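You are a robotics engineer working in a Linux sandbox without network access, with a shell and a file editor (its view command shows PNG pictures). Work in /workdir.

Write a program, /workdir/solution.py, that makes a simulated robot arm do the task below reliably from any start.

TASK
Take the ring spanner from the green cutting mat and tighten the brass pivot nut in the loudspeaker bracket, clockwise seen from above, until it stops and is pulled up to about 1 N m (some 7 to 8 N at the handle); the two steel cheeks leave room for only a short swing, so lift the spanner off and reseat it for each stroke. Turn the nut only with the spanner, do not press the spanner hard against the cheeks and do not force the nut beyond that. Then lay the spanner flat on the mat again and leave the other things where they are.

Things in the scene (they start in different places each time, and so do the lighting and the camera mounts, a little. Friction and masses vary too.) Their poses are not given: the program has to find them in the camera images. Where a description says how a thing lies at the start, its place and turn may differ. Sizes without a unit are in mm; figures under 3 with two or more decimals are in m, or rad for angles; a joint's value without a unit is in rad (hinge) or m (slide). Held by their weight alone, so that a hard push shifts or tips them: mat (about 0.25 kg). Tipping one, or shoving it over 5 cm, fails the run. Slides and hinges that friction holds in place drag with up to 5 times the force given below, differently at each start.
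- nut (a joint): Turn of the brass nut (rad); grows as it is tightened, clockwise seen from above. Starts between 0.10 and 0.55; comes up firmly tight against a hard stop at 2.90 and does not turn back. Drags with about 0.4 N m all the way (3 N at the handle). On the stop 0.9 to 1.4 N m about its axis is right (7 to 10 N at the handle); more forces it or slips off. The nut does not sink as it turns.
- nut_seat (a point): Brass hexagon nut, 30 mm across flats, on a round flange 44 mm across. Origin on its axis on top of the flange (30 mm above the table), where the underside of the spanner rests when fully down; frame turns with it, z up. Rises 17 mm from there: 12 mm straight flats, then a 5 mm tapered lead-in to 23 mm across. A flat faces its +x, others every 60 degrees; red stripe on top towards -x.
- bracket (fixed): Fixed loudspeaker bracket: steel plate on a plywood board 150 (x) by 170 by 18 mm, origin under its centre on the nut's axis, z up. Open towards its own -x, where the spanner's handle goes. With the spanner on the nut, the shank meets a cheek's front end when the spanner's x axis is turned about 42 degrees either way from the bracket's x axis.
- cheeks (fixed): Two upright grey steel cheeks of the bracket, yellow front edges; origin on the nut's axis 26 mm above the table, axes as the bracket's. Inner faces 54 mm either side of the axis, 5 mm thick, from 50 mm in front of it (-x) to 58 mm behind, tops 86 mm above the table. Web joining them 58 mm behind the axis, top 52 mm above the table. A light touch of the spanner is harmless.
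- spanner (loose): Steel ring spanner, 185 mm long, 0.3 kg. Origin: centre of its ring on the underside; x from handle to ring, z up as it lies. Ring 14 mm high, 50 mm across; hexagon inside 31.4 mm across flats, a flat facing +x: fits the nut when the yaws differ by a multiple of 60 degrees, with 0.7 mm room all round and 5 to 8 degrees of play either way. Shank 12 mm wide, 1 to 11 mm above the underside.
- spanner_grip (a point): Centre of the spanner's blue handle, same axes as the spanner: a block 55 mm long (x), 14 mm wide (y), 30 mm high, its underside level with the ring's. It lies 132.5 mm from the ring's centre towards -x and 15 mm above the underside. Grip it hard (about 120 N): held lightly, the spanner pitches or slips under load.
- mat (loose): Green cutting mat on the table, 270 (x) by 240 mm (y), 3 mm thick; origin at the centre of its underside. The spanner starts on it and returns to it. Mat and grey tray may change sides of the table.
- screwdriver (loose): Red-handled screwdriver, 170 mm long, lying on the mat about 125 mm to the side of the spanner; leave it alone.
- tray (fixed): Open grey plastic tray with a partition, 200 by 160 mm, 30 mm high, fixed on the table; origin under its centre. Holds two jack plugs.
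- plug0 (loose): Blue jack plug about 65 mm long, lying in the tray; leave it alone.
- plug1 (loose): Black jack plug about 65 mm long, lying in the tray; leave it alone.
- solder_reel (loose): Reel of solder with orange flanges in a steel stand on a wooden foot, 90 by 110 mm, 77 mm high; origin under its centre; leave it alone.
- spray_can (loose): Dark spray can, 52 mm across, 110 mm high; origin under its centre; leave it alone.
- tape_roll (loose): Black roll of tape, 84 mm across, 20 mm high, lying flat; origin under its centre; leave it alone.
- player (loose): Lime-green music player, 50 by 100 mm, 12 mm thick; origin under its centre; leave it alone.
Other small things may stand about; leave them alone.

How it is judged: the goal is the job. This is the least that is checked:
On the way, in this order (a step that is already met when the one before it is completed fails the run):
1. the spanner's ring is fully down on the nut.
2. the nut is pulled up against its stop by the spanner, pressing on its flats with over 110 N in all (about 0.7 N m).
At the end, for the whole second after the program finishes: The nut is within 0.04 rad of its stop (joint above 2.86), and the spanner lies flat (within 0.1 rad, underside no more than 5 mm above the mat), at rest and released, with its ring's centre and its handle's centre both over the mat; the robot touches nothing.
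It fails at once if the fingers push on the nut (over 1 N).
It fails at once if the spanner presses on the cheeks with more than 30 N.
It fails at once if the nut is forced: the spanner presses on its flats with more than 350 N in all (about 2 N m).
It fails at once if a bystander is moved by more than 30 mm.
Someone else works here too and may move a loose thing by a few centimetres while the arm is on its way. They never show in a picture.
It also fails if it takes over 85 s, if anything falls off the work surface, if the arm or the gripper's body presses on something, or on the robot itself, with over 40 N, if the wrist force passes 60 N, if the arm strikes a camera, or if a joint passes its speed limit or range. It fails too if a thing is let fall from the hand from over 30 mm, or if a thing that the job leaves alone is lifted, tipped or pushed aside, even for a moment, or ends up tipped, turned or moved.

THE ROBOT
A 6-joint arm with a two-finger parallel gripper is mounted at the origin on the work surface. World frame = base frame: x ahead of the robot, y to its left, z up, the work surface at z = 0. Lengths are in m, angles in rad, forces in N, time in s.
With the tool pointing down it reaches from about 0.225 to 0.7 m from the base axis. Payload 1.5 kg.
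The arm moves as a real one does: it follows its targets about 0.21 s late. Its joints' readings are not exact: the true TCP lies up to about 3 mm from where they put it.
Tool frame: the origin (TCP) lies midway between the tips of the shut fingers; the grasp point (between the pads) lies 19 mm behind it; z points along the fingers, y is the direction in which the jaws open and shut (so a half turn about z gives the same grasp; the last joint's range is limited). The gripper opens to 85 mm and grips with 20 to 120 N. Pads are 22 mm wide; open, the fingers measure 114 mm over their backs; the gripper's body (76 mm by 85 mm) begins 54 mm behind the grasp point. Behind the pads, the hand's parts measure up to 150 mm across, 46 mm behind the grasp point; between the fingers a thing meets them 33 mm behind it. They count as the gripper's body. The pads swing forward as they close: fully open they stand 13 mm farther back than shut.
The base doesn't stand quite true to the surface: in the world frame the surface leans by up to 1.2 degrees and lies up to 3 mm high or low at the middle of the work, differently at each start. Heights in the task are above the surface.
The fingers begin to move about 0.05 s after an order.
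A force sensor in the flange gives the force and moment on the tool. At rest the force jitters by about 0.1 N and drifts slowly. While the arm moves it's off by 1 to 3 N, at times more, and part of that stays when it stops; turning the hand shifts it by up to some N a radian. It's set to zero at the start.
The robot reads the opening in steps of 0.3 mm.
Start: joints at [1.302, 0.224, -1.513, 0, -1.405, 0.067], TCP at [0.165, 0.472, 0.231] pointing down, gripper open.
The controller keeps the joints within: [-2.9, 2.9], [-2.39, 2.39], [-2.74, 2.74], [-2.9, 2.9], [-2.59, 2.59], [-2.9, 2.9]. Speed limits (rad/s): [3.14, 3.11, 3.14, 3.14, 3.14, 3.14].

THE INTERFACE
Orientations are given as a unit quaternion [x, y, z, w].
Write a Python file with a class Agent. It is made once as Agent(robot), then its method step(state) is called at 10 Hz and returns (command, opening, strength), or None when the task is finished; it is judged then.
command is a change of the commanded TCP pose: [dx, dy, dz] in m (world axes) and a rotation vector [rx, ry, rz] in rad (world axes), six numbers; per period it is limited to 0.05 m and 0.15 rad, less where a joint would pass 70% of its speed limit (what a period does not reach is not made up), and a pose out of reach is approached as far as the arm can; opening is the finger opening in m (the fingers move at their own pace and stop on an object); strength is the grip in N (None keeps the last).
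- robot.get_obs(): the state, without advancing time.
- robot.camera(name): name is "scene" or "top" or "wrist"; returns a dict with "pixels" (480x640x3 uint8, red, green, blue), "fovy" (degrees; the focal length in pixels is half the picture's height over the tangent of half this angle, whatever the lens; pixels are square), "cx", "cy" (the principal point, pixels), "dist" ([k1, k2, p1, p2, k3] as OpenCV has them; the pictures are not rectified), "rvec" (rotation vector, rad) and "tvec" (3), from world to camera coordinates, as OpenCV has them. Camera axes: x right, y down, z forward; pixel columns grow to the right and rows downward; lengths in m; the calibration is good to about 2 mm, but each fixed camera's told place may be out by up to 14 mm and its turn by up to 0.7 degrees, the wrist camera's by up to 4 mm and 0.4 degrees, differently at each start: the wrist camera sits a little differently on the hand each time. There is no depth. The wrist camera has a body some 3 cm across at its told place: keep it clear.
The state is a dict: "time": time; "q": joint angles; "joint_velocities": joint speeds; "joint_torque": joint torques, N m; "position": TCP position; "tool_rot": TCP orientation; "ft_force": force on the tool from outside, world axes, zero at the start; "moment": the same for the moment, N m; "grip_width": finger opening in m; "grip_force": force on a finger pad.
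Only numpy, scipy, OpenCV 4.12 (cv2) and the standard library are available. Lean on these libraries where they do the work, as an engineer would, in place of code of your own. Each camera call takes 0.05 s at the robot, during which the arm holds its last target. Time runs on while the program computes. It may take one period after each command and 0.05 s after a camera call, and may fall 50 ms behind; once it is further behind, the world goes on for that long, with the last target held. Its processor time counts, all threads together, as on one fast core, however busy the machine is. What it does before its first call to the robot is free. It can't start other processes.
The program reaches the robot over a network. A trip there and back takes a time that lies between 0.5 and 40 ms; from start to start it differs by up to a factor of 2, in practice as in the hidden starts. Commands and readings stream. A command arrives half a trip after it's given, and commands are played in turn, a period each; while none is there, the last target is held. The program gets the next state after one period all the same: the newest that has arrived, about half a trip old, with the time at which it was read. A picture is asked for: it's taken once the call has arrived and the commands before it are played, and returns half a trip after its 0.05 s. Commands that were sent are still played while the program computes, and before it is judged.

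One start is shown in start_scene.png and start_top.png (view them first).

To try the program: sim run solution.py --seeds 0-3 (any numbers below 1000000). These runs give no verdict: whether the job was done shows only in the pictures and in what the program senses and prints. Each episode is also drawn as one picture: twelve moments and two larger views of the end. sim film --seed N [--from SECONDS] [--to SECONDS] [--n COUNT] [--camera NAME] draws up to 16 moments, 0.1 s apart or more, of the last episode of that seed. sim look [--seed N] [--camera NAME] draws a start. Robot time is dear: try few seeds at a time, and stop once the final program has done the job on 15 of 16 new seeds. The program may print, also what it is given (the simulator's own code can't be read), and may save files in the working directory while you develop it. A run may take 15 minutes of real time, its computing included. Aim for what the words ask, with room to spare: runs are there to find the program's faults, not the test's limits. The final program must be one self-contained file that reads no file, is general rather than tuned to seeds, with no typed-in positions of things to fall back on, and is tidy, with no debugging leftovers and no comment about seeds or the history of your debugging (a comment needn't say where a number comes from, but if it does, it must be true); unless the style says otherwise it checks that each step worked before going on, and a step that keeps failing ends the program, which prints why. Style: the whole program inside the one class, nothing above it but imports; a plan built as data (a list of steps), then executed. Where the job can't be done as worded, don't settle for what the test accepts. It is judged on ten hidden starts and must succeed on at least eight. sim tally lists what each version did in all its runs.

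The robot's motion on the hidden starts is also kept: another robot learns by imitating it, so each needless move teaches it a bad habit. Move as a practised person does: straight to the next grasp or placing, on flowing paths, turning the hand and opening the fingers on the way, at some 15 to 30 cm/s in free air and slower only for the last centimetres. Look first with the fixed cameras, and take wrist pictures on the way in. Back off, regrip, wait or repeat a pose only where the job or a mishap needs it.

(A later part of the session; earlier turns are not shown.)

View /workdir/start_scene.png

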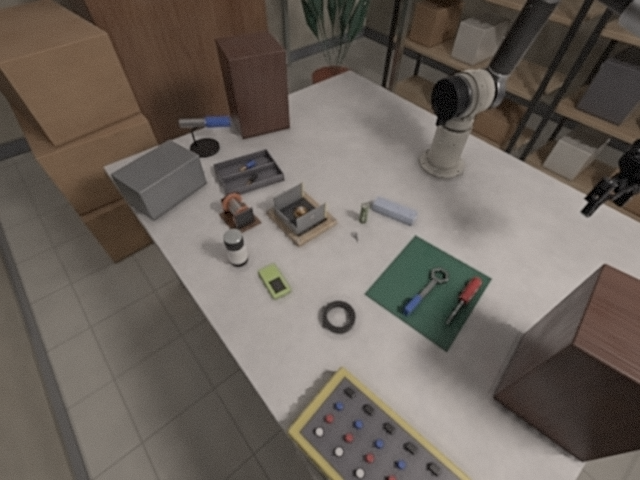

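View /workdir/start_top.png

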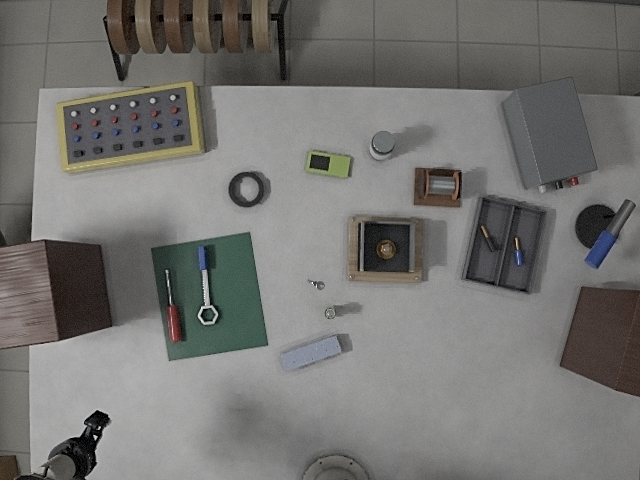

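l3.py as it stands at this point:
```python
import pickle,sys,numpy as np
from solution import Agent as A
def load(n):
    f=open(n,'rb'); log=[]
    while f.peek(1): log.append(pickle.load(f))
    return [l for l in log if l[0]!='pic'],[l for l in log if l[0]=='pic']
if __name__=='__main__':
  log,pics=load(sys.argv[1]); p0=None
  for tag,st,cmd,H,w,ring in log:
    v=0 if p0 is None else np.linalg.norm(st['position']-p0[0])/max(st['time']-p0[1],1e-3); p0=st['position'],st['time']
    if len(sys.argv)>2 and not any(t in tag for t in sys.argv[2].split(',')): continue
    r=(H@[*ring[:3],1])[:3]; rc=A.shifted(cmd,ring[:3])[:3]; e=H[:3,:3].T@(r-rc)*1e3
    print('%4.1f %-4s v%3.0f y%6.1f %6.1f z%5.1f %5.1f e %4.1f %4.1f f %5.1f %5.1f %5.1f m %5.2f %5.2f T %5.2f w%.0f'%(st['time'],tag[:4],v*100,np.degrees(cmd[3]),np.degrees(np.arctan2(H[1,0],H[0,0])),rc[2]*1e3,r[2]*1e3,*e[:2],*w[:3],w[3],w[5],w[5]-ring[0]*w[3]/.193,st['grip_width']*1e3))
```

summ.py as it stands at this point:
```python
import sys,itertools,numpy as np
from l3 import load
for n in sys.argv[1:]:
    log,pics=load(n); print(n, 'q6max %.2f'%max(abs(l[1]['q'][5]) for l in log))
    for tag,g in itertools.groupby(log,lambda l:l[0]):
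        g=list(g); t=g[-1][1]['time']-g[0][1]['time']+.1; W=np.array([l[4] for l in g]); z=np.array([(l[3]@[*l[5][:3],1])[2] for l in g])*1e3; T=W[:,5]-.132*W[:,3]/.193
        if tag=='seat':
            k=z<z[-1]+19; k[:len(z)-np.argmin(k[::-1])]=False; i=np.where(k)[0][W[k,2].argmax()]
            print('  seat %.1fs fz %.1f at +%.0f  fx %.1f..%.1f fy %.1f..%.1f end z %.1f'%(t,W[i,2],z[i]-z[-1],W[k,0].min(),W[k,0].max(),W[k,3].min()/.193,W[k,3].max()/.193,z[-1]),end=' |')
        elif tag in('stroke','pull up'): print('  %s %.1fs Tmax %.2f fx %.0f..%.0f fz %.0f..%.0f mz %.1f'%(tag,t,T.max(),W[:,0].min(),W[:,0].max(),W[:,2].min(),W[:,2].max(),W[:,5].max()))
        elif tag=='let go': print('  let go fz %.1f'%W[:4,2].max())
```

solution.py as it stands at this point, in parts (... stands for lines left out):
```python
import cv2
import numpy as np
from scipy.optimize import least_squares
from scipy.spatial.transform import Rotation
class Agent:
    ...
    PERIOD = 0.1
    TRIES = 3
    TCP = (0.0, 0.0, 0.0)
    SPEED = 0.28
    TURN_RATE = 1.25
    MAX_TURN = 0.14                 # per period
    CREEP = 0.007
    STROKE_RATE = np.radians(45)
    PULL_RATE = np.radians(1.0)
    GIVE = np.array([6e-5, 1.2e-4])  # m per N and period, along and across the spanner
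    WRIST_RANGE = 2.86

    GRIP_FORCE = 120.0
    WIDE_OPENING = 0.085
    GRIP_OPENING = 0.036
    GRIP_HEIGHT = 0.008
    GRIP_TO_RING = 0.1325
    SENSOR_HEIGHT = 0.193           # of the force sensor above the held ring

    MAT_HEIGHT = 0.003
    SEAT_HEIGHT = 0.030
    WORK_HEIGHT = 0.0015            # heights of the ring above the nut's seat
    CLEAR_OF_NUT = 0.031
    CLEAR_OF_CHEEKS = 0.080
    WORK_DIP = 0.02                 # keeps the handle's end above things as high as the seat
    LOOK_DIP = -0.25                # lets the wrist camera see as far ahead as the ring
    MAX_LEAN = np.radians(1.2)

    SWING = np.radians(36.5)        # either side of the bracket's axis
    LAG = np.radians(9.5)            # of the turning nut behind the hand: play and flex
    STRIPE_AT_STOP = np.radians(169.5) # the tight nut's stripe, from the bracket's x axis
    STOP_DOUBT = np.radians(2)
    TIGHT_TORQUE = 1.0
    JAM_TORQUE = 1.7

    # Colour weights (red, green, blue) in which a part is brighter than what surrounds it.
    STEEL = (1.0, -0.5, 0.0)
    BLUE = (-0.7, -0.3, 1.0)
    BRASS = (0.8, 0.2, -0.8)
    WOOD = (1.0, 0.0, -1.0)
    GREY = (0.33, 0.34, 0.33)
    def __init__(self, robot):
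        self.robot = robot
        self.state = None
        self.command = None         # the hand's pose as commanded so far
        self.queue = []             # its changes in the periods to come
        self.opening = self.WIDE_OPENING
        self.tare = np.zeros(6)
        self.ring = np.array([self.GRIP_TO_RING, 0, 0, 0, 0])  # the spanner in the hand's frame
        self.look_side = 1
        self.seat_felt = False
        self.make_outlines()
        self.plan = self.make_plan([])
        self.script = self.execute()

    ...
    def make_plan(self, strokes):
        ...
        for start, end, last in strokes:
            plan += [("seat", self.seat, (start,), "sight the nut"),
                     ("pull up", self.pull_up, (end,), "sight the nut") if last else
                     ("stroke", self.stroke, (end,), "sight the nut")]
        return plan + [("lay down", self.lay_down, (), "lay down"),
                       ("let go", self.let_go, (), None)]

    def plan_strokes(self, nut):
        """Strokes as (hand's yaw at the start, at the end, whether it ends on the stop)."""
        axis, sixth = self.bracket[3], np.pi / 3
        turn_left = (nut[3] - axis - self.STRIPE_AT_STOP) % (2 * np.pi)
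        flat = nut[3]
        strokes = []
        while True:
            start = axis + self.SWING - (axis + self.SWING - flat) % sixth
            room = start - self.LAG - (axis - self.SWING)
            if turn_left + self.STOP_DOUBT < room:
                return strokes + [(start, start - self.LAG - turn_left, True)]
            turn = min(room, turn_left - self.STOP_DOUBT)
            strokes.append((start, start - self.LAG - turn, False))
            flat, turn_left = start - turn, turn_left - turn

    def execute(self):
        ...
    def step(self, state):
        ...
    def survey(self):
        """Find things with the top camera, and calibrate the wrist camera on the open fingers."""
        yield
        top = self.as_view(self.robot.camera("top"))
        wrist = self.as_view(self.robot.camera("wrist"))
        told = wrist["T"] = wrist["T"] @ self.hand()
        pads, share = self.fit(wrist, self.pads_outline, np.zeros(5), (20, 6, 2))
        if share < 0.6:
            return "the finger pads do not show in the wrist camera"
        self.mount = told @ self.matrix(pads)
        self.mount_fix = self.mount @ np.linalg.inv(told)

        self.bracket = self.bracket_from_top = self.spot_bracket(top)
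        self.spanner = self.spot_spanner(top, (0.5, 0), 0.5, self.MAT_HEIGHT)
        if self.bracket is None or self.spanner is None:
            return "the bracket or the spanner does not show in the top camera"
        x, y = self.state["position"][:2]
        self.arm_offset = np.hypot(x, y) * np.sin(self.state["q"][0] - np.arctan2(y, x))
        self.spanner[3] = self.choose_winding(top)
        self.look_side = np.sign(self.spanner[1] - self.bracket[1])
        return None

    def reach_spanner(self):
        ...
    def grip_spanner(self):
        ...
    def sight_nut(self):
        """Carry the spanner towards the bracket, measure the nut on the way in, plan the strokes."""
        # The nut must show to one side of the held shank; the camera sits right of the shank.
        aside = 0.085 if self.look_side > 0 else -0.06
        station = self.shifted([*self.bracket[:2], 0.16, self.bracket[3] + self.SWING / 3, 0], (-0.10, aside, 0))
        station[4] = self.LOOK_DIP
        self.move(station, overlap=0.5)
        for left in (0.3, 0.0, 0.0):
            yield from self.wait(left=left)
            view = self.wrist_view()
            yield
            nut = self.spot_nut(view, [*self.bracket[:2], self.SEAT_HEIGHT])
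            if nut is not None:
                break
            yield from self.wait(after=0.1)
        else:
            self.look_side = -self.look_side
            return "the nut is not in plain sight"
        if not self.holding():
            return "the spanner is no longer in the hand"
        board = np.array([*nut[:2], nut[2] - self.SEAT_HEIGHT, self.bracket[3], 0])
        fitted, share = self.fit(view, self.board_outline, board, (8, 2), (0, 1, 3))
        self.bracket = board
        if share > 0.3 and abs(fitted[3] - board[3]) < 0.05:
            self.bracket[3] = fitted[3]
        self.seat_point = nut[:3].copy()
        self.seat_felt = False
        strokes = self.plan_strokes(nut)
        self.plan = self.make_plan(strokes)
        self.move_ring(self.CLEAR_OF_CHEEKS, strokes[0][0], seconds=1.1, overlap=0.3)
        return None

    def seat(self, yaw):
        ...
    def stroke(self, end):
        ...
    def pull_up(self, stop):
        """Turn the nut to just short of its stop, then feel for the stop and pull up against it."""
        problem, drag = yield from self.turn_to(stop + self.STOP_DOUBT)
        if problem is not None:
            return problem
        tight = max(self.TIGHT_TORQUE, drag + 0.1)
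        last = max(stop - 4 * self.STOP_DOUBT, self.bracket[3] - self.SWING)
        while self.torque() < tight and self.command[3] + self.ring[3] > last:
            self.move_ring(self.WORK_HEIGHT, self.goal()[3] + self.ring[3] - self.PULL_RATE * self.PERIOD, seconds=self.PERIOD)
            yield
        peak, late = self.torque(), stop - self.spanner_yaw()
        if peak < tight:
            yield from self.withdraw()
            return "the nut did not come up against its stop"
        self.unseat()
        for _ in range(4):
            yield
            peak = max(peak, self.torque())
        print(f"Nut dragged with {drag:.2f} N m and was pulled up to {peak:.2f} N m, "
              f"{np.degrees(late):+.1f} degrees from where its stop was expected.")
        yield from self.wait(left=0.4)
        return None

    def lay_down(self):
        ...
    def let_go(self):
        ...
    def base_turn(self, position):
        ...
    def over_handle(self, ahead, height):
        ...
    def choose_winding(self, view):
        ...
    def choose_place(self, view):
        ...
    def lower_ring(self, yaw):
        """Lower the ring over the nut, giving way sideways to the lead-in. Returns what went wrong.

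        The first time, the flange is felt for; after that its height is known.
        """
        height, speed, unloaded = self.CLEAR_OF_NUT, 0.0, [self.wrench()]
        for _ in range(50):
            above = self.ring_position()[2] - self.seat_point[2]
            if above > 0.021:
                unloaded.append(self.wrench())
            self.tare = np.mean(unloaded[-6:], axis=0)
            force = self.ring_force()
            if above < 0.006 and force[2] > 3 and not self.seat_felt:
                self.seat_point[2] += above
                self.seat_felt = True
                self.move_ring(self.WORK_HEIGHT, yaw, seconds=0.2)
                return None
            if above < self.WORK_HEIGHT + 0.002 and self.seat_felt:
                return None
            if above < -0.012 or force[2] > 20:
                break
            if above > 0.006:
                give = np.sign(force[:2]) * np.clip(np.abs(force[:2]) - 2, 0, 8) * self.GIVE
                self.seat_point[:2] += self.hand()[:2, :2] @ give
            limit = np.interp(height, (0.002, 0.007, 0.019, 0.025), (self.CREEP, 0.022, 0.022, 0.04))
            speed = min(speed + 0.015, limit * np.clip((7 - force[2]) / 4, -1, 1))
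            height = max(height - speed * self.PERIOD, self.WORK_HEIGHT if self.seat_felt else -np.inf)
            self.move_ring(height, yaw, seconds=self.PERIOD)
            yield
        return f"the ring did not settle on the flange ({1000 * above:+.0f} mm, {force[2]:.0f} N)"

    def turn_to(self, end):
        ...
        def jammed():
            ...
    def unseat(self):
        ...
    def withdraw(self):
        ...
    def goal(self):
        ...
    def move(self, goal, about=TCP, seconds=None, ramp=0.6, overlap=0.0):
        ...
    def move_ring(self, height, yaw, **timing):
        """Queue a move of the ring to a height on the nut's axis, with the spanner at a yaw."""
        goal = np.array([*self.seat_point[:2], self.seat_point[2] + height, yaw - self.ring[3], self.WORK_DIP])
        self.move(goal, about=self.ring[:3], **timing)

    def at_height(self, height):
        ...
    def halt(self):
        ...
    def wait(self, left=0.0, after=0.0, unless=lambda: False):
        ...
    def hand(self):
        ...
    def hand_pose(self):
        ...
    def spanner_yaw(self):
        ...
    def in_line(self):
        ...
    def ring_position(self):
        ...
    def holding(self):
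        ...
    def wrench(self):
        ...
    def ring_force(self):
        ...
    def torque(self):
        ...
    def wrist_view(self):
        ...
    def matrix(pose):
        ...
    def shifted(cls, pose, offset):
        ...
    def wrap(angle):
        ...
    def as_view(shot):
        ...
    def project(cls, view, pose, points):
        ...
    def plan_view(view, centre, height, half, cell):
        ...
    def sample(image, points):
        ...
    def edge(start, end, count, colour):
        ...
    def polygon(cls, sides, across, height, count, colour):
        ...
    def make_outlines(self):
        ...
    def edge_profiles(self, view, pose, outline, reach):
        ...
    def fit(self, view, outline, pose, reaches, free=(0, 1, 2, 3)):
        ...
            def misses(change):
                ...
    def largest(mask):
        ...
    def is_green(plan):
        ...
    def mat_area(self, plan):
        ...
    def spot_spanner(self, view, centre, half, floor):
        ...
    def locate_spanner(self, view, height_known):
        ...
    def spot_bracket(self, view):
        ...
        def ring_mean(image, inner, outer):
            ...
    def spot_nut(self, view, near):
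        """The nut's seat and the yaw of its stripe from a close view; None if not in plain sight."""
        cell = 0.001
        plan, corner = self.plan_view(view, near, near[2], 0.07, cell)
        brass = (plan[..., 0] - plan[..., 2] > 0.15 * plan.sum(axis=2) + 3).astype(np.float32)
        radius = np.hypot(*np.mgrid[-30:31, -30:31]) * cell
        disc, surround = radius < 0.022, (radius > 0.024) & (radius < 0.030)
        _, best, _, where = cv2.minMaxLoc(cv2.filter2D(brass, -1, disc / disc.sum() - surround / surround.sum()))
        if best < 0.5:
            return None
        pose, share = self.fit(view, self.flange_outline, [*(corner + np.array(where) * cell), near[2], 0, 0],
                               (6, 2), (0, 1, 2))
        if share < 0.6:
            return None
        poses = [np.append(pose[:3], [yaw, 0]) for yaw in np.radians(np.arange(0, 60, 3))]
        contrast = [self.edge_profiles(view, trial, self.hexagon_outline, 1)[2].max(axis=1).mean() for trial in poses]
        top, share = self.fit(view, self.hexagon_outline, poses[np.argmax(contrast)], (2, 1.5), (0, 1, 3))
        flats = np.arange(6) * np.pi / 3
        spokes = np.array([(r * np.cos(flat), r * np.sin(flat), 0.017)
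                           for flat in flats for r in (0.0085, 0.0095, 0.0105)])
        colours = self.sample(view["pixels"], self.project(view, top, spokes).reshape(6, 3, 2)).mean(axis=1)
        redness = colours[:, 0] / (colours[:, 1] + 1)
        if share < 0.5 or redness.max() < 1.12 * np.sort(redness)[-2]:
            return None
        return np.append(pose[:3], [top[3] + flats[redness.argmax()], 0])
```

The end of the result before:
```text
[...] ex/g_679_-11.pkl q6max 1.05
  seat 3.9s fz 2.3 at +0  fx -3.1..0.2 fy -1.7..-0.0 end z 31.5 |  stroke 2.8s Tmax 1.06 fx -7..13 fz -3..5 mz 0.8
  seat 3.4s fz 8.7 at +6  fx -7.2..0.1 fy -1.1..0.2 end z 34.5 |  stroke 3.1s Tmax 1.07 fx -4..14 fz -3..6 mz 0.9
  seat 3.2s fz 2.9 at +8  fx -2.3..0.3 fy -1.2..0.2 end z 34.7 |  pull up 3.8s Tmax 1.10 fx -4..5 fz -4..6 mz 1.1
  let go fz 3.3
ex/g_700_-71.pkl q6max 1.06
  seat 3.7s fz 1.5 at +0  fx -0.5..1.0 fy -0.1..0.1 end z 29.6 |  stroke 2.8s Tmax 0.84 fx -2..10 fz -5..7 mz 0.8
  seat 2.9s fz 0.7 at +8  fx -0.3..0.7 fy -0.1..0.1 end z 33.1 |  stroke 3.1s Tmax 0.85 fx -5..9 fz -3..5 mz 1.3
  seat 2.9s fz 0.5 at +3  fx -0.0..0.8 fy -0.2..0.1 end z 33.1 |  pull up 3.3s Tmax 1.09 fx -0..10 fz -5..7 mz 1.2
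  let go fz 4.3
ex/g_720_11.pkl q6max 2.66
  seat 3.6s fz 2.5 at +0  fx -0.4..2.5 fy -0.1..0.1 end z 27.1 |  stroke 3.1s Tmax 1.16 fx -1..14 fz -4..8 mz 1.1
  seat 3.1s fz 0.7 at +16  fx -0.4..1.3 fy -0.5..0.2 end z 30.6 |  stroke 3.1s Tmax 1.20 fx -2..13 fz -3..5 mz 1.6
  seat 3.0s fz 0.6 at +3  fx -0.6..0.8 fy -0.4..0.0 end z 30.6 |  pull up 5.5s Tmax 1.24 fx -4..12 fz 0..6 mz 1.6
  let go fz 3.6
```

```bash
cd /workdir; python3 l3.py ex/g_639_26.pkl | awk '($1>9.3 && $1<10.9)'; echo; python3 l3.py ex/g_618_-10.pkl | awk '($1>9.5 && $1<11.6)'; echo;python3 l3.py ex/g_679_-11.pkl | awk '($1>14.3 && $1<16)'; python3 - <<'E'
from l3 import *
import cv2
log,pics=load('ex/g_700_-71.pkl'); ims=[p[3]['pixels'][:,:,::-1] for p in pics if 'sight' in p[1]]
cv2.imwrite('pics/a.png',np.vstack([np.hstack(ims[:2]),np.hstack(ims[2:4])]))
E
```

View /workdir/pics/a.png

```text
 9.4 seat v  3 y   2.4    2.4 z 48.2  59.0 e  0.3  0.3 f  -0.0   0.3   0.4 m  0.00 -0.01 T -0.01 w11
 9.5 seat v  4 y   2.4    2.4 z 46.0  55.3 e  0.1  0.3 f   0.2  -0.7   0.2 m  0.00  0.01 T  0.01 w11
 9.6 seat v  3 y   2.4    2.4 z 43.8  52.0 e -0.1  0.2 f   0.2   0.2   0.6 m  0.01  0.00 T -0.00 w11
 9.7 seat v  3 y   2.4    2.4 z 41.6  49.5 e -0.0  0.2 f   0.4   0.1   0.9 m  0.00 -0.00 T -0.00 w11
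 9.8 seat v  2 y   2.4    2.4 z 39.4  47.2 e  0.0  0.2 f   0.6   0.2   0.9 m -0.00  0.02 T  0.02 w11
 9.9 seat v  2 y   2.4    2.4 z 37.2  45.0 e  0.0  0.2 f   0.4   0.4   0.8 m  0.01 -0.02 T -0.02 w11
10.0 seat v  2 y   2.4    2.4 z 35.3  42.8 e  0.0  0.2 f  -0.2   0.2   0.4 m -0.00 -0.01 T -0.01 w11
10.1 seat v  2 y   2.4    2.4 z 34.2  40.5 e -0.2  0.2 f  -3.0  -0.3   3.8 m  0.01  0.02 T  0.01 w11
10.2 seat v  2 y   2.4    2.4 z 34.8  38.5 e -0.3  0.2 f  -7.6   0.9   9.6 m  0.11  0.07 T -0.01 w11
10.3 stro v  1 y   2.4    2.4 z 36.7  37.0 e -0.6  0.3 f -11.5   1.6  13.8 m  0.19  0.10 T -0.03 w11
10.4 stro v  1 y   2.2    2.5 z 38.5  36.2 e -0.8  0.3 f -12.6   1.7  15.3 m  0.28  0.18 T -0.01 w11
10.5 stro v  0 y   1.3    2.5 z 38.5  36.2 e -0.8  0.3 f -12.4   1.5  15.5 m  0.29  0.17 T -0.03 w11
10.6 stro v  0 y  -0.7    2.5 z 38.5  36.2 e -0.8  0.3 f -12.4   1.6  15.4 m  0.30  0.17 T -0.03 w11
10.7 stro v  0 y  -3.6    2.1 z 38.5  36.1 e -0.8 -0.3 f -11.8   3.6  14.8 m  0.62  0.37 T -0.05 w11
10.8 stro v  1 y  -7.2    1.0 z 38.5  36.0 e -0.9 -1.5 f -11.7   5.8  14.2 m  1.14  0.77 T -0.00 w11

 9.6 seat v  3 y   8.2    8.2 z 42.6  50.9 e -0.0  0.3 f  -0.5   0.6  -0.3 m  0.00 -0.01 T -0.01 w11
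 9.7 seat v  3 y   8.2    8.2 z 40.4  48.3 e -0.0  0.3 f  -0.4   1.0  -0.1 m -0.00 -0.03 T -0.03 w11
 9.8 seat v  2 y   8.2    8.2 z 38.2  46.1 e  0.1  0.3 f  -0.2   0.2   0.7 m -0.03 -0.01 T  0.01 w11
 9.8 seat v  2 y   8.2    8.2 z 36.0  43.8 e  0.1  0.3 f  -0.7   0.6   0.8 m -0.03 -0.02 T  0.00 w11
 9.9 seat v  2 y   8.2    8.2 z 34.1  41.6 e  0.1  0.3 f  -0.3   0.5   0.7 m -0.01 -0.02 T -0.01 w11
10.1 seat v  2 y   8.2    8.2 z 32.9  39.3 e -0.1  0.3 f  -3.9   0.5   3.2 m -0.02 -0.03 T -0.01 w11
10.2 seat v  2 y   8.2    8.2 z 33.5  37.5 e  0.0  0.3 f  -7.7   0.1   9.5 m  0.01 -0.01 T -0.01 w11
10.2 seat v  1 y   8.2    8.2 z 34.6  36.1 e  0.5  0.3 f -10.5   0.0  13.8 m -0.01 -0.02 T -0.01 w11
10.3 stro v  1 y   8.2    8.2 z 35.8  35.5 e  0.5  0.3 f -11.6   0.7  15.9 m -0.02 -0.03 T -0.02 w11
10.4 stro v  1 y   8.0    8.2 z 37.0  34.9 e  0.5  0.3 f  -3.3   0.2   0.2 m  0.01 -0.00 T -0.01 w11
10.6 stro v  0 y   7.0    8.2 z 37.0  34.5 e  0.3  0.3 f  -0.1   0.4  -0.0 m  0.00 -0.00 T -0.00 w11
10.7 stro v  0 y   5.0    8.2 z 37.0  34.5 e  0.3  0.3 f  -0.3   0.6  -0.1 m -0.01 -0.03 T -0.02 w11
10.8 stro v  0 y   2.0    7.7 z 37.0  34.5 e  0.3 -0.7 f  -0.7   1.6   1.0 m  0.24  0.14 T -0.02 w11
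10.8 stro v  2 y  -1.8    6.5 z 37.0  34.7 e -0.1 -2.0 f  -2.3   3.7  -0.0 m  0.77  0.55 T  0.03 w11
10.9 stro v  4 y  -5.9    4.7 z 37.0  35.4 e -0.1 -2.0 f  -1.1   4.4  -0.8 m  0.84  0.67 T  0.09 w11
11.1 stro v  6 y -10.2    2.0 z 37.0  35.4 e  0.0 -1.8 f  -3.4   4.7  -0.6 m  0.97  0.70 T  0.04 w11
11.2 stro v  8 y -14.4   -1.4 z 37.0  35.3 e -0.1 -1.8 f  -2.7   2.4   0.4 m  0.54  0.85 T  0.48 w11
11.2 stro v  8 y -18.6   -5.2 z 37.0  35.4 e -0.1 -2.4 f   2.3   0.9  -1.2 m  0.14  1.08 T  0.98 w11
11.3 stro v  9 y -22.9   -9.2 z 37.0  36.2 e -0.0 -2.9 f   9.6   1.8  -4.0 m  0.37  1.27 T  1.02 w11
11.4 stro v 10 y -27.1  -13.4 z 37.0  37.4 e  0.2 -2.8 f   6.3   2.1  -7.0 m  0.24  1.23 T  1.07 w11

14.4 seat v  1 y  20.6   20.6 z 53.4  62.5 e  0.2  0.9 f   0.0  -0.0   0.4 m  0.04 -0.00 T -0.03 w11
14.6 seat v  1 y  20.6   20.6 z 50.1  61.0 e -0.4  0.8 f  -0.2  -0.2  -0.2 m  0.01  0.01 T  0.00 w11
14.7 seat v  2 y  20.6   20.6 z 47.9  59.0 e -0.0  0.4 f   0.3   0.5   0.5 m  0.02 -0.01 T -0.03 w11
14.8 seat v  3 y  20.6   20.6 z 45.7  57.0 e  1.8 -0.5 f   0.1  -0.4   0.1 m  0.03 -0.00 T -0.02 w11
14.8 seat v  3 y  20.6   20.6 z 43.5  53.8 e  1.8 -0.5 f  -0.4  -0.3   0.6 m  0.02  0.01 T -0.01 w11
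14.9 seat v  4 y  20.6   20.6 z 41.3  50.1 e  0.8 -0.1 f  -0.5  -0.7  -0.1 m  0.02  0.02 T  0.01 w11
15.1 seat v  3 y  20.6   20.6 z 39.1  47.3 e  0.5  0.0 f  -0.5  -0.5   0.1 m  0.04  0.02 T -0.01 w11
15.2 seat v  2 y  20.6   20.6 z 36.9  44.9 e  0.4  0.1 f  -0.5   0.0  -0.4 m -0.04  0.00 T  0.03 w11
15.2 seat v  2 y  20.6   20.6 z 35.2  42.7 e  0.2 -0.1 f  -4.4  -1.2   3.5 m -0.22 -0.11 T  0.04 w11
15.3 seat v  2 y  20.6   20.6 z 35.8  40.8 e  0.1 -0.4 f  -7.2  -0.9   8.7 m -0.00 -0.03 T -0.03 w11
15.4 seat v  2 y  20.6   20.6 z 34.9  39.3 e  0.1 -0.6 f   0.1  -0.3   3.5 m -0.09 -0.04 T  0.02 w11
15.6 seat v  3 y  20.6   20.6 z 33.6  36.7 e -0.1 -0.5 f  -1.3  -0.6   0.9 m -0.08 -0.03 T  0.02 w11
15.7 seat v  1 y  20.6   20.6 z 32.7  36.0 e -0.1 -0.4 f  -1.0  -0.0   0.8 m -0.11 -0.08 T -0.00 w11
15.8 seat v  1 y  20.6   20.6 z 32.4  35.5 e -0.1 -0.5 f  -1.5  -0.5   0.5 m -0.12 -0.06 T  0.03 w11
15.8 seat v  1 y  20.6   20.6 z 32.4  34.5 e -0.1 -0.4 f  -1.4  -0.7  -0.1 m -0.15 -0.09 T  0.02 w11
15.9 stro v  1 y  20.4   20.6 z 32.4  33.7 e -0.1 -0.4 f  -2.0  -0.6   0.1 m -0.16 -0.07 T  0.04 w11
```

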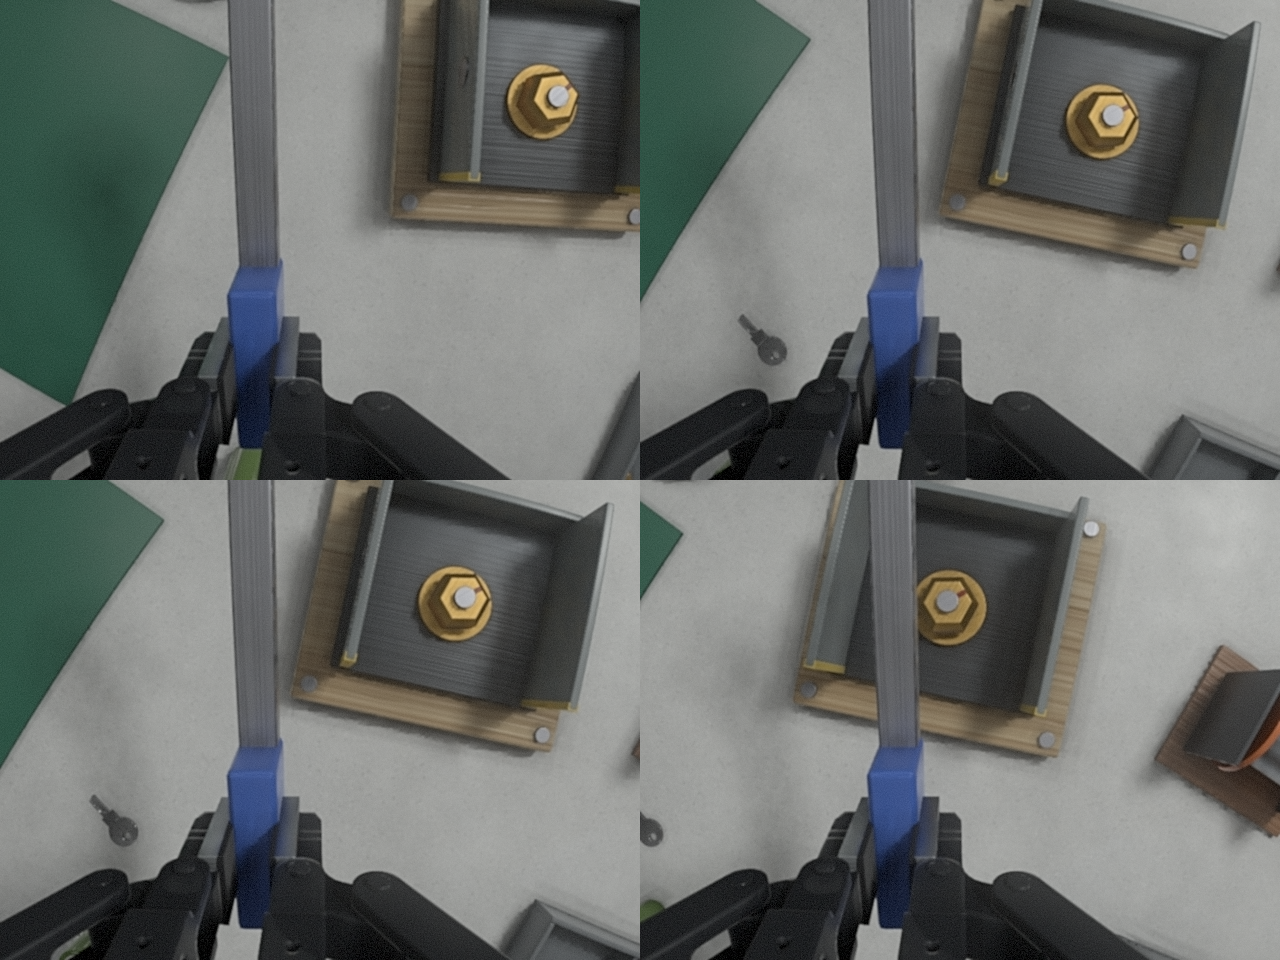

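```bash
cd /workdir; cat > nt.py <<'E'
from l3 import *
import glob,cv2,solution,re
src=open('solution.py').read()
src=src.replace("        if best < 0.5:","        print('  best %.2f'%best,end='')\n        if best < 0.5:").replace("        if share < 0.6:\n            return None\n        poses","        print(' fl %.2f'%share,end='')\n        if share < 0.6:\n            return None\n        poses").replace("        if share < 0.5 or redness","        print(' hex %.2f'%share,np.round(np.sort(redness)[::-1],2),end='')\n        if share < 0.5 or redness")
ns={}; exec(src,ns); np.set_printoptions(precision=2,suppress=True)
for n in sorted(glob.glob('ex/g_*')):
    log,pics=load(n); a=ns['Agent'](None); it=iter([p[3] for p in pics[:2]])
    class R:
        def camera(s,n): return next(it)
    a.robot=R(); a.state=pics[0][4]; list(a.survey()); print(n)
    for p in pics:
        if 'sight' in p[1]:
            v=a.as_view(p[3]); v['T']=a.mount_fix@v['T']; r=a.spot_nut(v,[*a.bracket[:2],0.03]); print('',None if r is None else r*[1e3,1e3,1e3,57.3,1])
E
python3 nt.py
```

```text
ex/g_463_-114.pkl
  best 0.85 fl 0.56 None
  best 0.86 fl 1.00 hex 1.00 [1.85 1.2  1.2  1.2  1.19 1.19] [ 478.15 -116.34   29.97  311.5     0.  ]
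ex/g_544_13.pkl
  best 0.88 fl 0.92 hex 0.94 [1.74 1.2  1.19 1.19 1.18 1.14] [539.08  17.95  29.64 334.07   0.  ]
ex/g_570_-69.pkl
  best 0.78 fl 0.50 None
  best 0.81 fl 0.98 hex 1.00 [1.34 1.19 1.19 1.19 1.19 1.18] [568.29 -77.68  23.43 291.97   0.  ]
ex/g_618_-10.pkl
  best 0.89 fl 0.92 hex 1.00 [1.74 1.23 1.23 1.21 1.21 1.21] [621.   -16.64  30.02 307.48   0.  ]
ex/g_639_26.pkl
  best 0.88 fl 0.85 hex 0.97 [1.7  1.2  1.2  1.2  1.19 1.18] [625.55  14.78  31.18 302.25   0.  ]
  best 0.88 fl 1.00 hex 1.00 [1.92 1.21 1.2  1.2  1.19 1.19] [625.    14.77  31.63 302.27   0.  ]
  best 0.89 fl 0.98 hex 1.00 [1.87 1.2  1.2  1.19 1.19 1.19] [624.99  14.78  31.7  302.13   0.  ]
ex/g_679_-11.pkl
  best 0.86 fl 0.88 hex 1.00 [1.45 1.21 1.2  1.2  1.2  1.2 ] [676.55 -22.66  34.4  300.22   0.  ]
ex/g_700_-71.pkl
  best 0.86 fl 0.88 hex 1.00 [1.23 1.18 1.18 1.18 1.18 1.16] None
  best 0.87 fl 1.00 hex 1.00 [1.27 1.18 1.18 1.18 1.18 1.18] None
  best 0.86 fl 1.00 hex 1.00 [1.3  1.18 1.18 1.18 1.18 1.18] None
  best 0.83 fl 0.85 hex 1.00 [1.6  1.2  1.19 1.19 1.19 1.18] [700.27 -85.85  30.79 327.51   0.  ]
ex/g_720_11.pkl
  best 0.84 fl 0.85 hex 0.83 [1.64 1.18 1.18 1.17 1.17 1.15] [706.27   3.16  27.7  336.94   0.  ]
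```

```bash
cd /workdir; python3 - <<'E'
s=open('solution.py').read()
def rep(a,b,n=1):
    global s
    assert s.count(a)==n,(a,s.count(a))
    s=s.replace(a,b)
i=s.index("        spokes = np.array("); j=s.index("        return np.append(pose[:3], [top[3]")
s=s[:i]+'''        patch = [(radius, aside) for radius in (0.008, 0.009, 0.010) for aside in (-0.12, 0, 0.12)]
        spots = np.array([(radius * np.cos(flat + aside), radius * np.sin(flat + aside), 0.017)
                          for flat in flats for radius, aside in patch])
        colours = self.sample(view["pixels"], self.project(view, top, spots).reshape(6, -1, 2))
        redness = np.sort(colours[..., 0] / (colours[..., 1] + 1.0), axis=1)[:, -3:].mean(axis=1)
        if share < 0.5 or redness.max() < 1.04 * np.sort(redness)[-2]:
            return None
'''+s[j:]
rep("        if share < 0.6:\n            return None\n        poses","        if share < 0.75:\n            return None\n        poses")
rep('''            above = self.ring_position()[2] - self.seat_point[2]
            if above > 0.021:
                unloaded.append(self.wrench())
            self.tare = np.mean(unloaded[-6:], axis=0)
            force = self.ring_force()
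            if above < 0.006 and force[2] > 3 and not self.seat_felt:
                self.seat_point[2] += above
                self.seat_felt = True
                self.move_ring(self.WORK_HEIGHT, yaw, seconds=0.2)
                return None
            if above < self.WORK_HEIGHT + 0.002 and self.seat_felt:
                return None
            if above < -0.012 or force[2] > 20:
                break
            if above > 0.006:
''','''            above = self.ring_position()[2] - self.seat_point[2]
            if above > 0.021:
                unloaded.append(self.wrench())
            self.tare = np.mean(unloaded[-6:], axis=0)
            force = self.ring_force()
            above += max(force[2], 0) / self.RING_STIFFNESS
            down = above < self.FLANGE_DOUBT
            if down and not self.seat_felt and force[2] > 3:
                self.seat_point[2] += above
                self.seat_felt = True
                self.move_ring(self.WORK_HEIGHT, yaw, seconds=0.2)
                return None
            if self.seat_felt and above < self.WORK_HEIGHT + 0.002:
                return None
            if above < -0.012 or force[2] > 20:
                break
            if not down:
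''')
rep("(7 - force[2]) / 4, -1, 1)","(6 - force[2]) / 4, -1, 1)")
rep("WORK_HEIGHT = 0.0015 ","WORK_HEIGHT = 0.001  ")
rep("    MAT_HEIGHT = 0.003\n    SEAT_HEIGHT = 0.030\n","    MAT_HEIGHT = 0.003\n    SEAT_HEIGHT = 0.030\n    FLANGE_DOUBT = 0.005            # a touch higher than this above the seen flange is the lead-in\n")
rep("    SENSOR_HEIGHT =","    RING_STIFFNESS = 3000.0         # N/m, of the held ring against an upward push\n    SENSOR_HEIGHT =")
rep('''yaw - self.ring[3], self.WORK_DIP])
        self.move(goal, about''','''yaw - self.ring[3], self.WORK_DIP])
        # On the lead-in the ring's far wall slides but its near wall wedges, so it enters set back.
        setback = np.interp(height, (0.003, 0.008), (0, 0.0009))
        self.move(self.shifted(goal, (-setback, 0, 0)), about''')
rep("STOP_DOUBT = np.radians(2)","STOP_DOUBT = np.radians(2.5)")
rep("stop - 4 * self.STOP_DOUBT","stop - 3 * self.STOP_DOUBT")
rep('''    def plan_strokes(self, nut):
        """Strokes as (hand's yaw at the start, at the end, whether it ends on the stop)."""
        axis, sixth = self.bracket[3], np.pi / 3
        turn_left = (nut[3] - axis - self.STRIPE_AT_STOP) % (2 * np.pi)
        flat = nut[3]
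''','''    def plan_strokes(self, flat, turn_left):
        """Strokes as (spanner's yaw at the start, at the end, whether it ends on the stop)."""
        axis, sixth = self.bracket[3], np.pi / 3
''')
rep('''        self.seat_point = nut[:3].copy()
        self.seat_felt = False
        strokes = self.plan_strokes(nut)
''','''        turn_left = self.wrap(nut[3] - self.bracket[3] - self.STRIPE_AT_STOP - np.pi / 2) + np.pi / 2
        least, most = self.TURN_AT_START if self.seat_point is None else (0, self.TURN_AT_START[1])
        if not least - 0.1 < turn_left < most + 0.1:
            return f"the stripe shows {turn_left:.2f} rad of turn left, which cannot be"
        self.seat_point = nut[:3].copy()
        self.seat_felt = False
        strokes = self.plan_strokes(nut[3], turn_left)
''')
rep("    STOP_DOUBT =","    TURN_AT_START = (2.35, 2.80)    # least and most that is left to the stop\n    STOP_DOUBT =")
rep("        self.seat_felt = False\n        self.make_outlines()","        self.seat_point = None\n        self.seat_felt = False\n        self.make_outlines()")
open('solution.py','w').write(s)
E
sed -i 's/share < 0.6/share < 0.75/g' nt.py; python3 nt.py; cat solution.py dev_tail.py > dev.py; mkdir -p old; mv ex/g_* old; sim run dev.py --seeds 10,13,14,4 | grep -v ' spanner \[' ; python3 summ.py ex/g_*
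```

```text
ex/g_463_-114.pkl
  best 0.85 fl 0.56 None
  best 0.86 fl 1.00 hex 1.00 [1.81 1.22 1.21 1.21 1.21 1.2 ] [ 478.15 -116.34   29.97  311.5     0.  ]
ex/g_544_13.pkl
  best 0.88 fl 0.92 hex 0.94 [1.89 1.21 1.21 1.2  1.2  1.17] [539.08  17.95  29.64 334.07   0.  ]
ex/g_570_-69.pkl
  best 0.78 fl 0.50 None
  best 0.81 fl 0.98 hex 1.00 [1.35 1.2  1.2  1.2  1.2  1.19] [568.29 -77.68  23.43 291.97   0.  ]
ex/g_618_-10.pkl
  best 0.89 fl 0.92 hex 1.00 [1.73 1.25 1.24 1.24 1.23 1.21] [621.   -16.64  30.02 307.48   0.  ]
ex/g_639_26.pkl
  best 0.88 fl 0.85 hex 0.97 [1.74 1.21 1.21 1.21 1.2  1.19] [625.55  14.78  31.18 302.25   0.  ]
  best 0.88 fl 1.00 hex 1.00 [1.89 1.21 1.21 1.21 1.2  1.2 ] [625.    14.77  31.63 302.27   0.  ]
  best 0.89 fl 0.98 hex 1.00 [1.85 1.21 1.21 1.21 1.2  1.2 ] [624.99  14.78  31.7  302.13   0.  ]
ex/g_679_-11.pkl
  best 0.86 fl 0.88 hex 1.00 [1.48 1.27 1.26 1.23 1.22 1.2 ] [676.55 -22.66  34.4  300.22   0.  ]
ex/g_700_-71.pkl
  best 0.86 fl 0.88 hex 1.00 [1.24 1.21 1.19 1.19 1.19 1.18] None
  best 0.87 fl 1.00 hex 1.00 [1.27 1.2  1.19 1.19 1.18 1.18] [700.71 -85.62  30.9  327.42   0.  ]
  best 0.86 fl 1.00 hex 1.00 [1.29 1.21 1.19 1.19 1.19 1.18] [700.75 -85.67  30.63 327.27   0.  ]
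  best 0.83 fl 0.85 hex 1.00 [1.64 1.22 1.21 1.2  1.2  1.2 ] [700.27 -85.85  30.79 327.51   0.  ]
ex/g_720_11.pkl
  best 0.84 fl 0.85 hex 0.83 [1.65 1.2  1.19 1.19 1.17 1.17] [706.27   3.16  27.7  336.94   0.  ]
seed 10: ran (35.08 s)
  peaks (forces smoothed over 0.04 s; joint_speed as a share of its limit): {'wrist_N': 20.28, 'joint_speed': 0.49}
  printed:
    ex/g_618_-10.pkl
    7.5 strokes [ 21.3 -36.5  33.  -36.5  33.  -20. ] bracket yaw -13.9 top -14.4 seat [621.  -16.6  30. ] ring [132.4  -0.8  -9.3  -0.7   0. ]
    Nut dragged with 1.10 N m and was pulled up to 1.27 N m, -0.1 degrees from where its stop was expected.
    Done: the nut is tight and the spanner is back on the mat.
seed 13: ran (32.06 s)
  peaks (forces smoothed over 0.04 s; joint_speed as a share of its limit): {'wrist_N': 18.05, 'joint_speed': 0.53}
  printed:
    ex/g_639_26.pkl
    7.5 strokes [ 11.5 -36.5  33.  -36.5  33.  -20. ] bracket yaw -9.2 top -9.7 seat [625.6  14.8  31.2] ring [131.9  -0.1  -9.3  -0.2   0. ]
    Nut dragged with 0.71 N m and was pulled up to 1.05 N m, -0.9 degrees from where its stop was expected.
    29.6 s: step 'lay down' failed: no free room shows on the mat
    30.2 s: step 'lay down' failed: no free room shows on the mat
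    30.7 s: step 'lay down' failed: no free room shows on the mat
    Giving up.
seed 14: ran (32.37 s)
  peaks (forces smoothed over 0.04 s; joint_speed as a share of its limit): {'wrist_N': 20.57, 'joint_speed': 0.44}
  printed:
    ex/g_700_-71.pkl
    6.7 strokes [ 12.9 -36.5  33.  -36.5  33.  -20. ] bracket yaw 14.5 top 14.6 seat [700.7 -85.6  30.9] ring [131.5  -0.7  -9.3  -0.5   0. ]
    Nut dragged with 0.77 N m and was pulled up to 1.11 N m, -1.7 degrees from where its stop was expected.
    Done: the nut is tight and the spanner is back on the mat.
seed 4: ran (32.12 s)
  peaks (forces smoothed over 0.04 s; joint_speed as a share of its limit): {'wrist_N': 21.0, 'joint_speed': 0.42}
  printed:
    ex/g_702_-22.pkl
    6.3 strokes [  6.3 -36.5  33.  -36.5  33.  -20. ] bracket yaw -16.7 top -17.5 seat [712.  -26.4  31. ] ring [131.4  -0.6  -9.2  -0.4   0. ]
    Nut dragged with 0.82 N m and was pulled up to 1.03 N m, -0.8 degrees from where its stop was expected.
    Done: the nut is tight and the spanner is back on the mat.
seed 4 drawn, picture: /workdir/pics/film_45_4.png
seed 10 drawn, picture: /workdir/pics/film_45_10.png
seed 13 drawn, picture: /workdir/pics/film_45_13.png
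seed 14 drawn, picture: /workdir/pics/film_45_14.png
4 run
ex/g_618_-10.pkl q6max 2.42
  seat 3.7s fz 1.8 at +1  fx -6.0..-0.2 fy -0.2..0.0 end z 28.1 |  stroke 3.0s Tmax 1.20 fx -15..0 fz -2..10 mz 1.3
  seat 2.9s fz 1.4 at +2  fx -2.8..0.4 fy -0.1..0.4 end z 32.2 |  stroke 3.1s Tmax 1.17 fx -11..2 fz -2..7 mz 1.2
  seat 2.9s fz 1.1 at +0  fx -2.9..0.7 fy -0.1..0.0 end z 32.3 |  pull up 5.4s Tmax 1.27 fx -9..1 fz 1..7 mz 1.2
  let go fz 4.0
ex/g_639_26.pkl q6max 2.50
  seat 5.3s fz 16.7 at +8  fx -13.2..2.0 fy -0.1..1.6 end z 27.4 |  stroke 2.8s Tmax 0.77 fx -5..8 fz -4..8 mz 1.4
  seat 2.9s fz 0.4 at +6  fx -1.5..1.0 fy 0.0..0.8 end z 32.5 |  stroke 3.1s Tmax 0.77 fx -8..7 fz -2..4 mz 1.4
  seat 3.0s fz 0.4 at +0  fx -1.1..0.9 fy -0.0..0.8 end z 31.5 |  pull up 4.3s Tmax 1.05 fx -1..7 fz -6..3 mz 1.3
ex/g_700_-71.pkl q6max 1.06
  seat 3.8s fz 2.8 at +0  fx -2.2..0.3 fy -0.1..0.3 end z 29.1 |  stroke 2.8s Tmax 0.86 fx -4..9 fz -6..8 mz 0.8
  seat 2.9s fz 0.4 at +6  fx -0.7..0.3 fy -0.0..0.1 end z 34.1 |  stroke 3.1s Tmax 0.86 fx -6..5 fz -5..5 mz 1.0
  seat 3.1s fz 0.4 at +11  fx -0.5..0.4 fy -0.1..0.1 end z 33.0 |  pull up 3.5s Tmax 1.11 fx -3..2 fz -5..6 mz 0.8
  let go fz 4.0
ex/g_702_-22.pkl q6max 1.08
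  seat 3.3s fz 2.0 at +0  fx -4.5..0.0 fy -0.3..0.0 end z 32.0 |  stroke 2.7s Tmax 0.89 fx -17..-2 fz -1..8 mz 1.3
  seat 2.9s fz 0.7 at +13  fx -2.9..0.2 fy -0.2..0.0 end z 36.1 |  stroke 3.1s Tmax 0.87 fx -16..-2 fz -1..6 mz 1.2
  seat 2.9s fz 1.0 at +0  fx -3.4..0.9 fy -0.1..0.1 end z 36.1 |  pull up 4.6s Tmax 1.03 fx -12..-1 fz 0..6 mz 1.2
  let go fz 3.4
```

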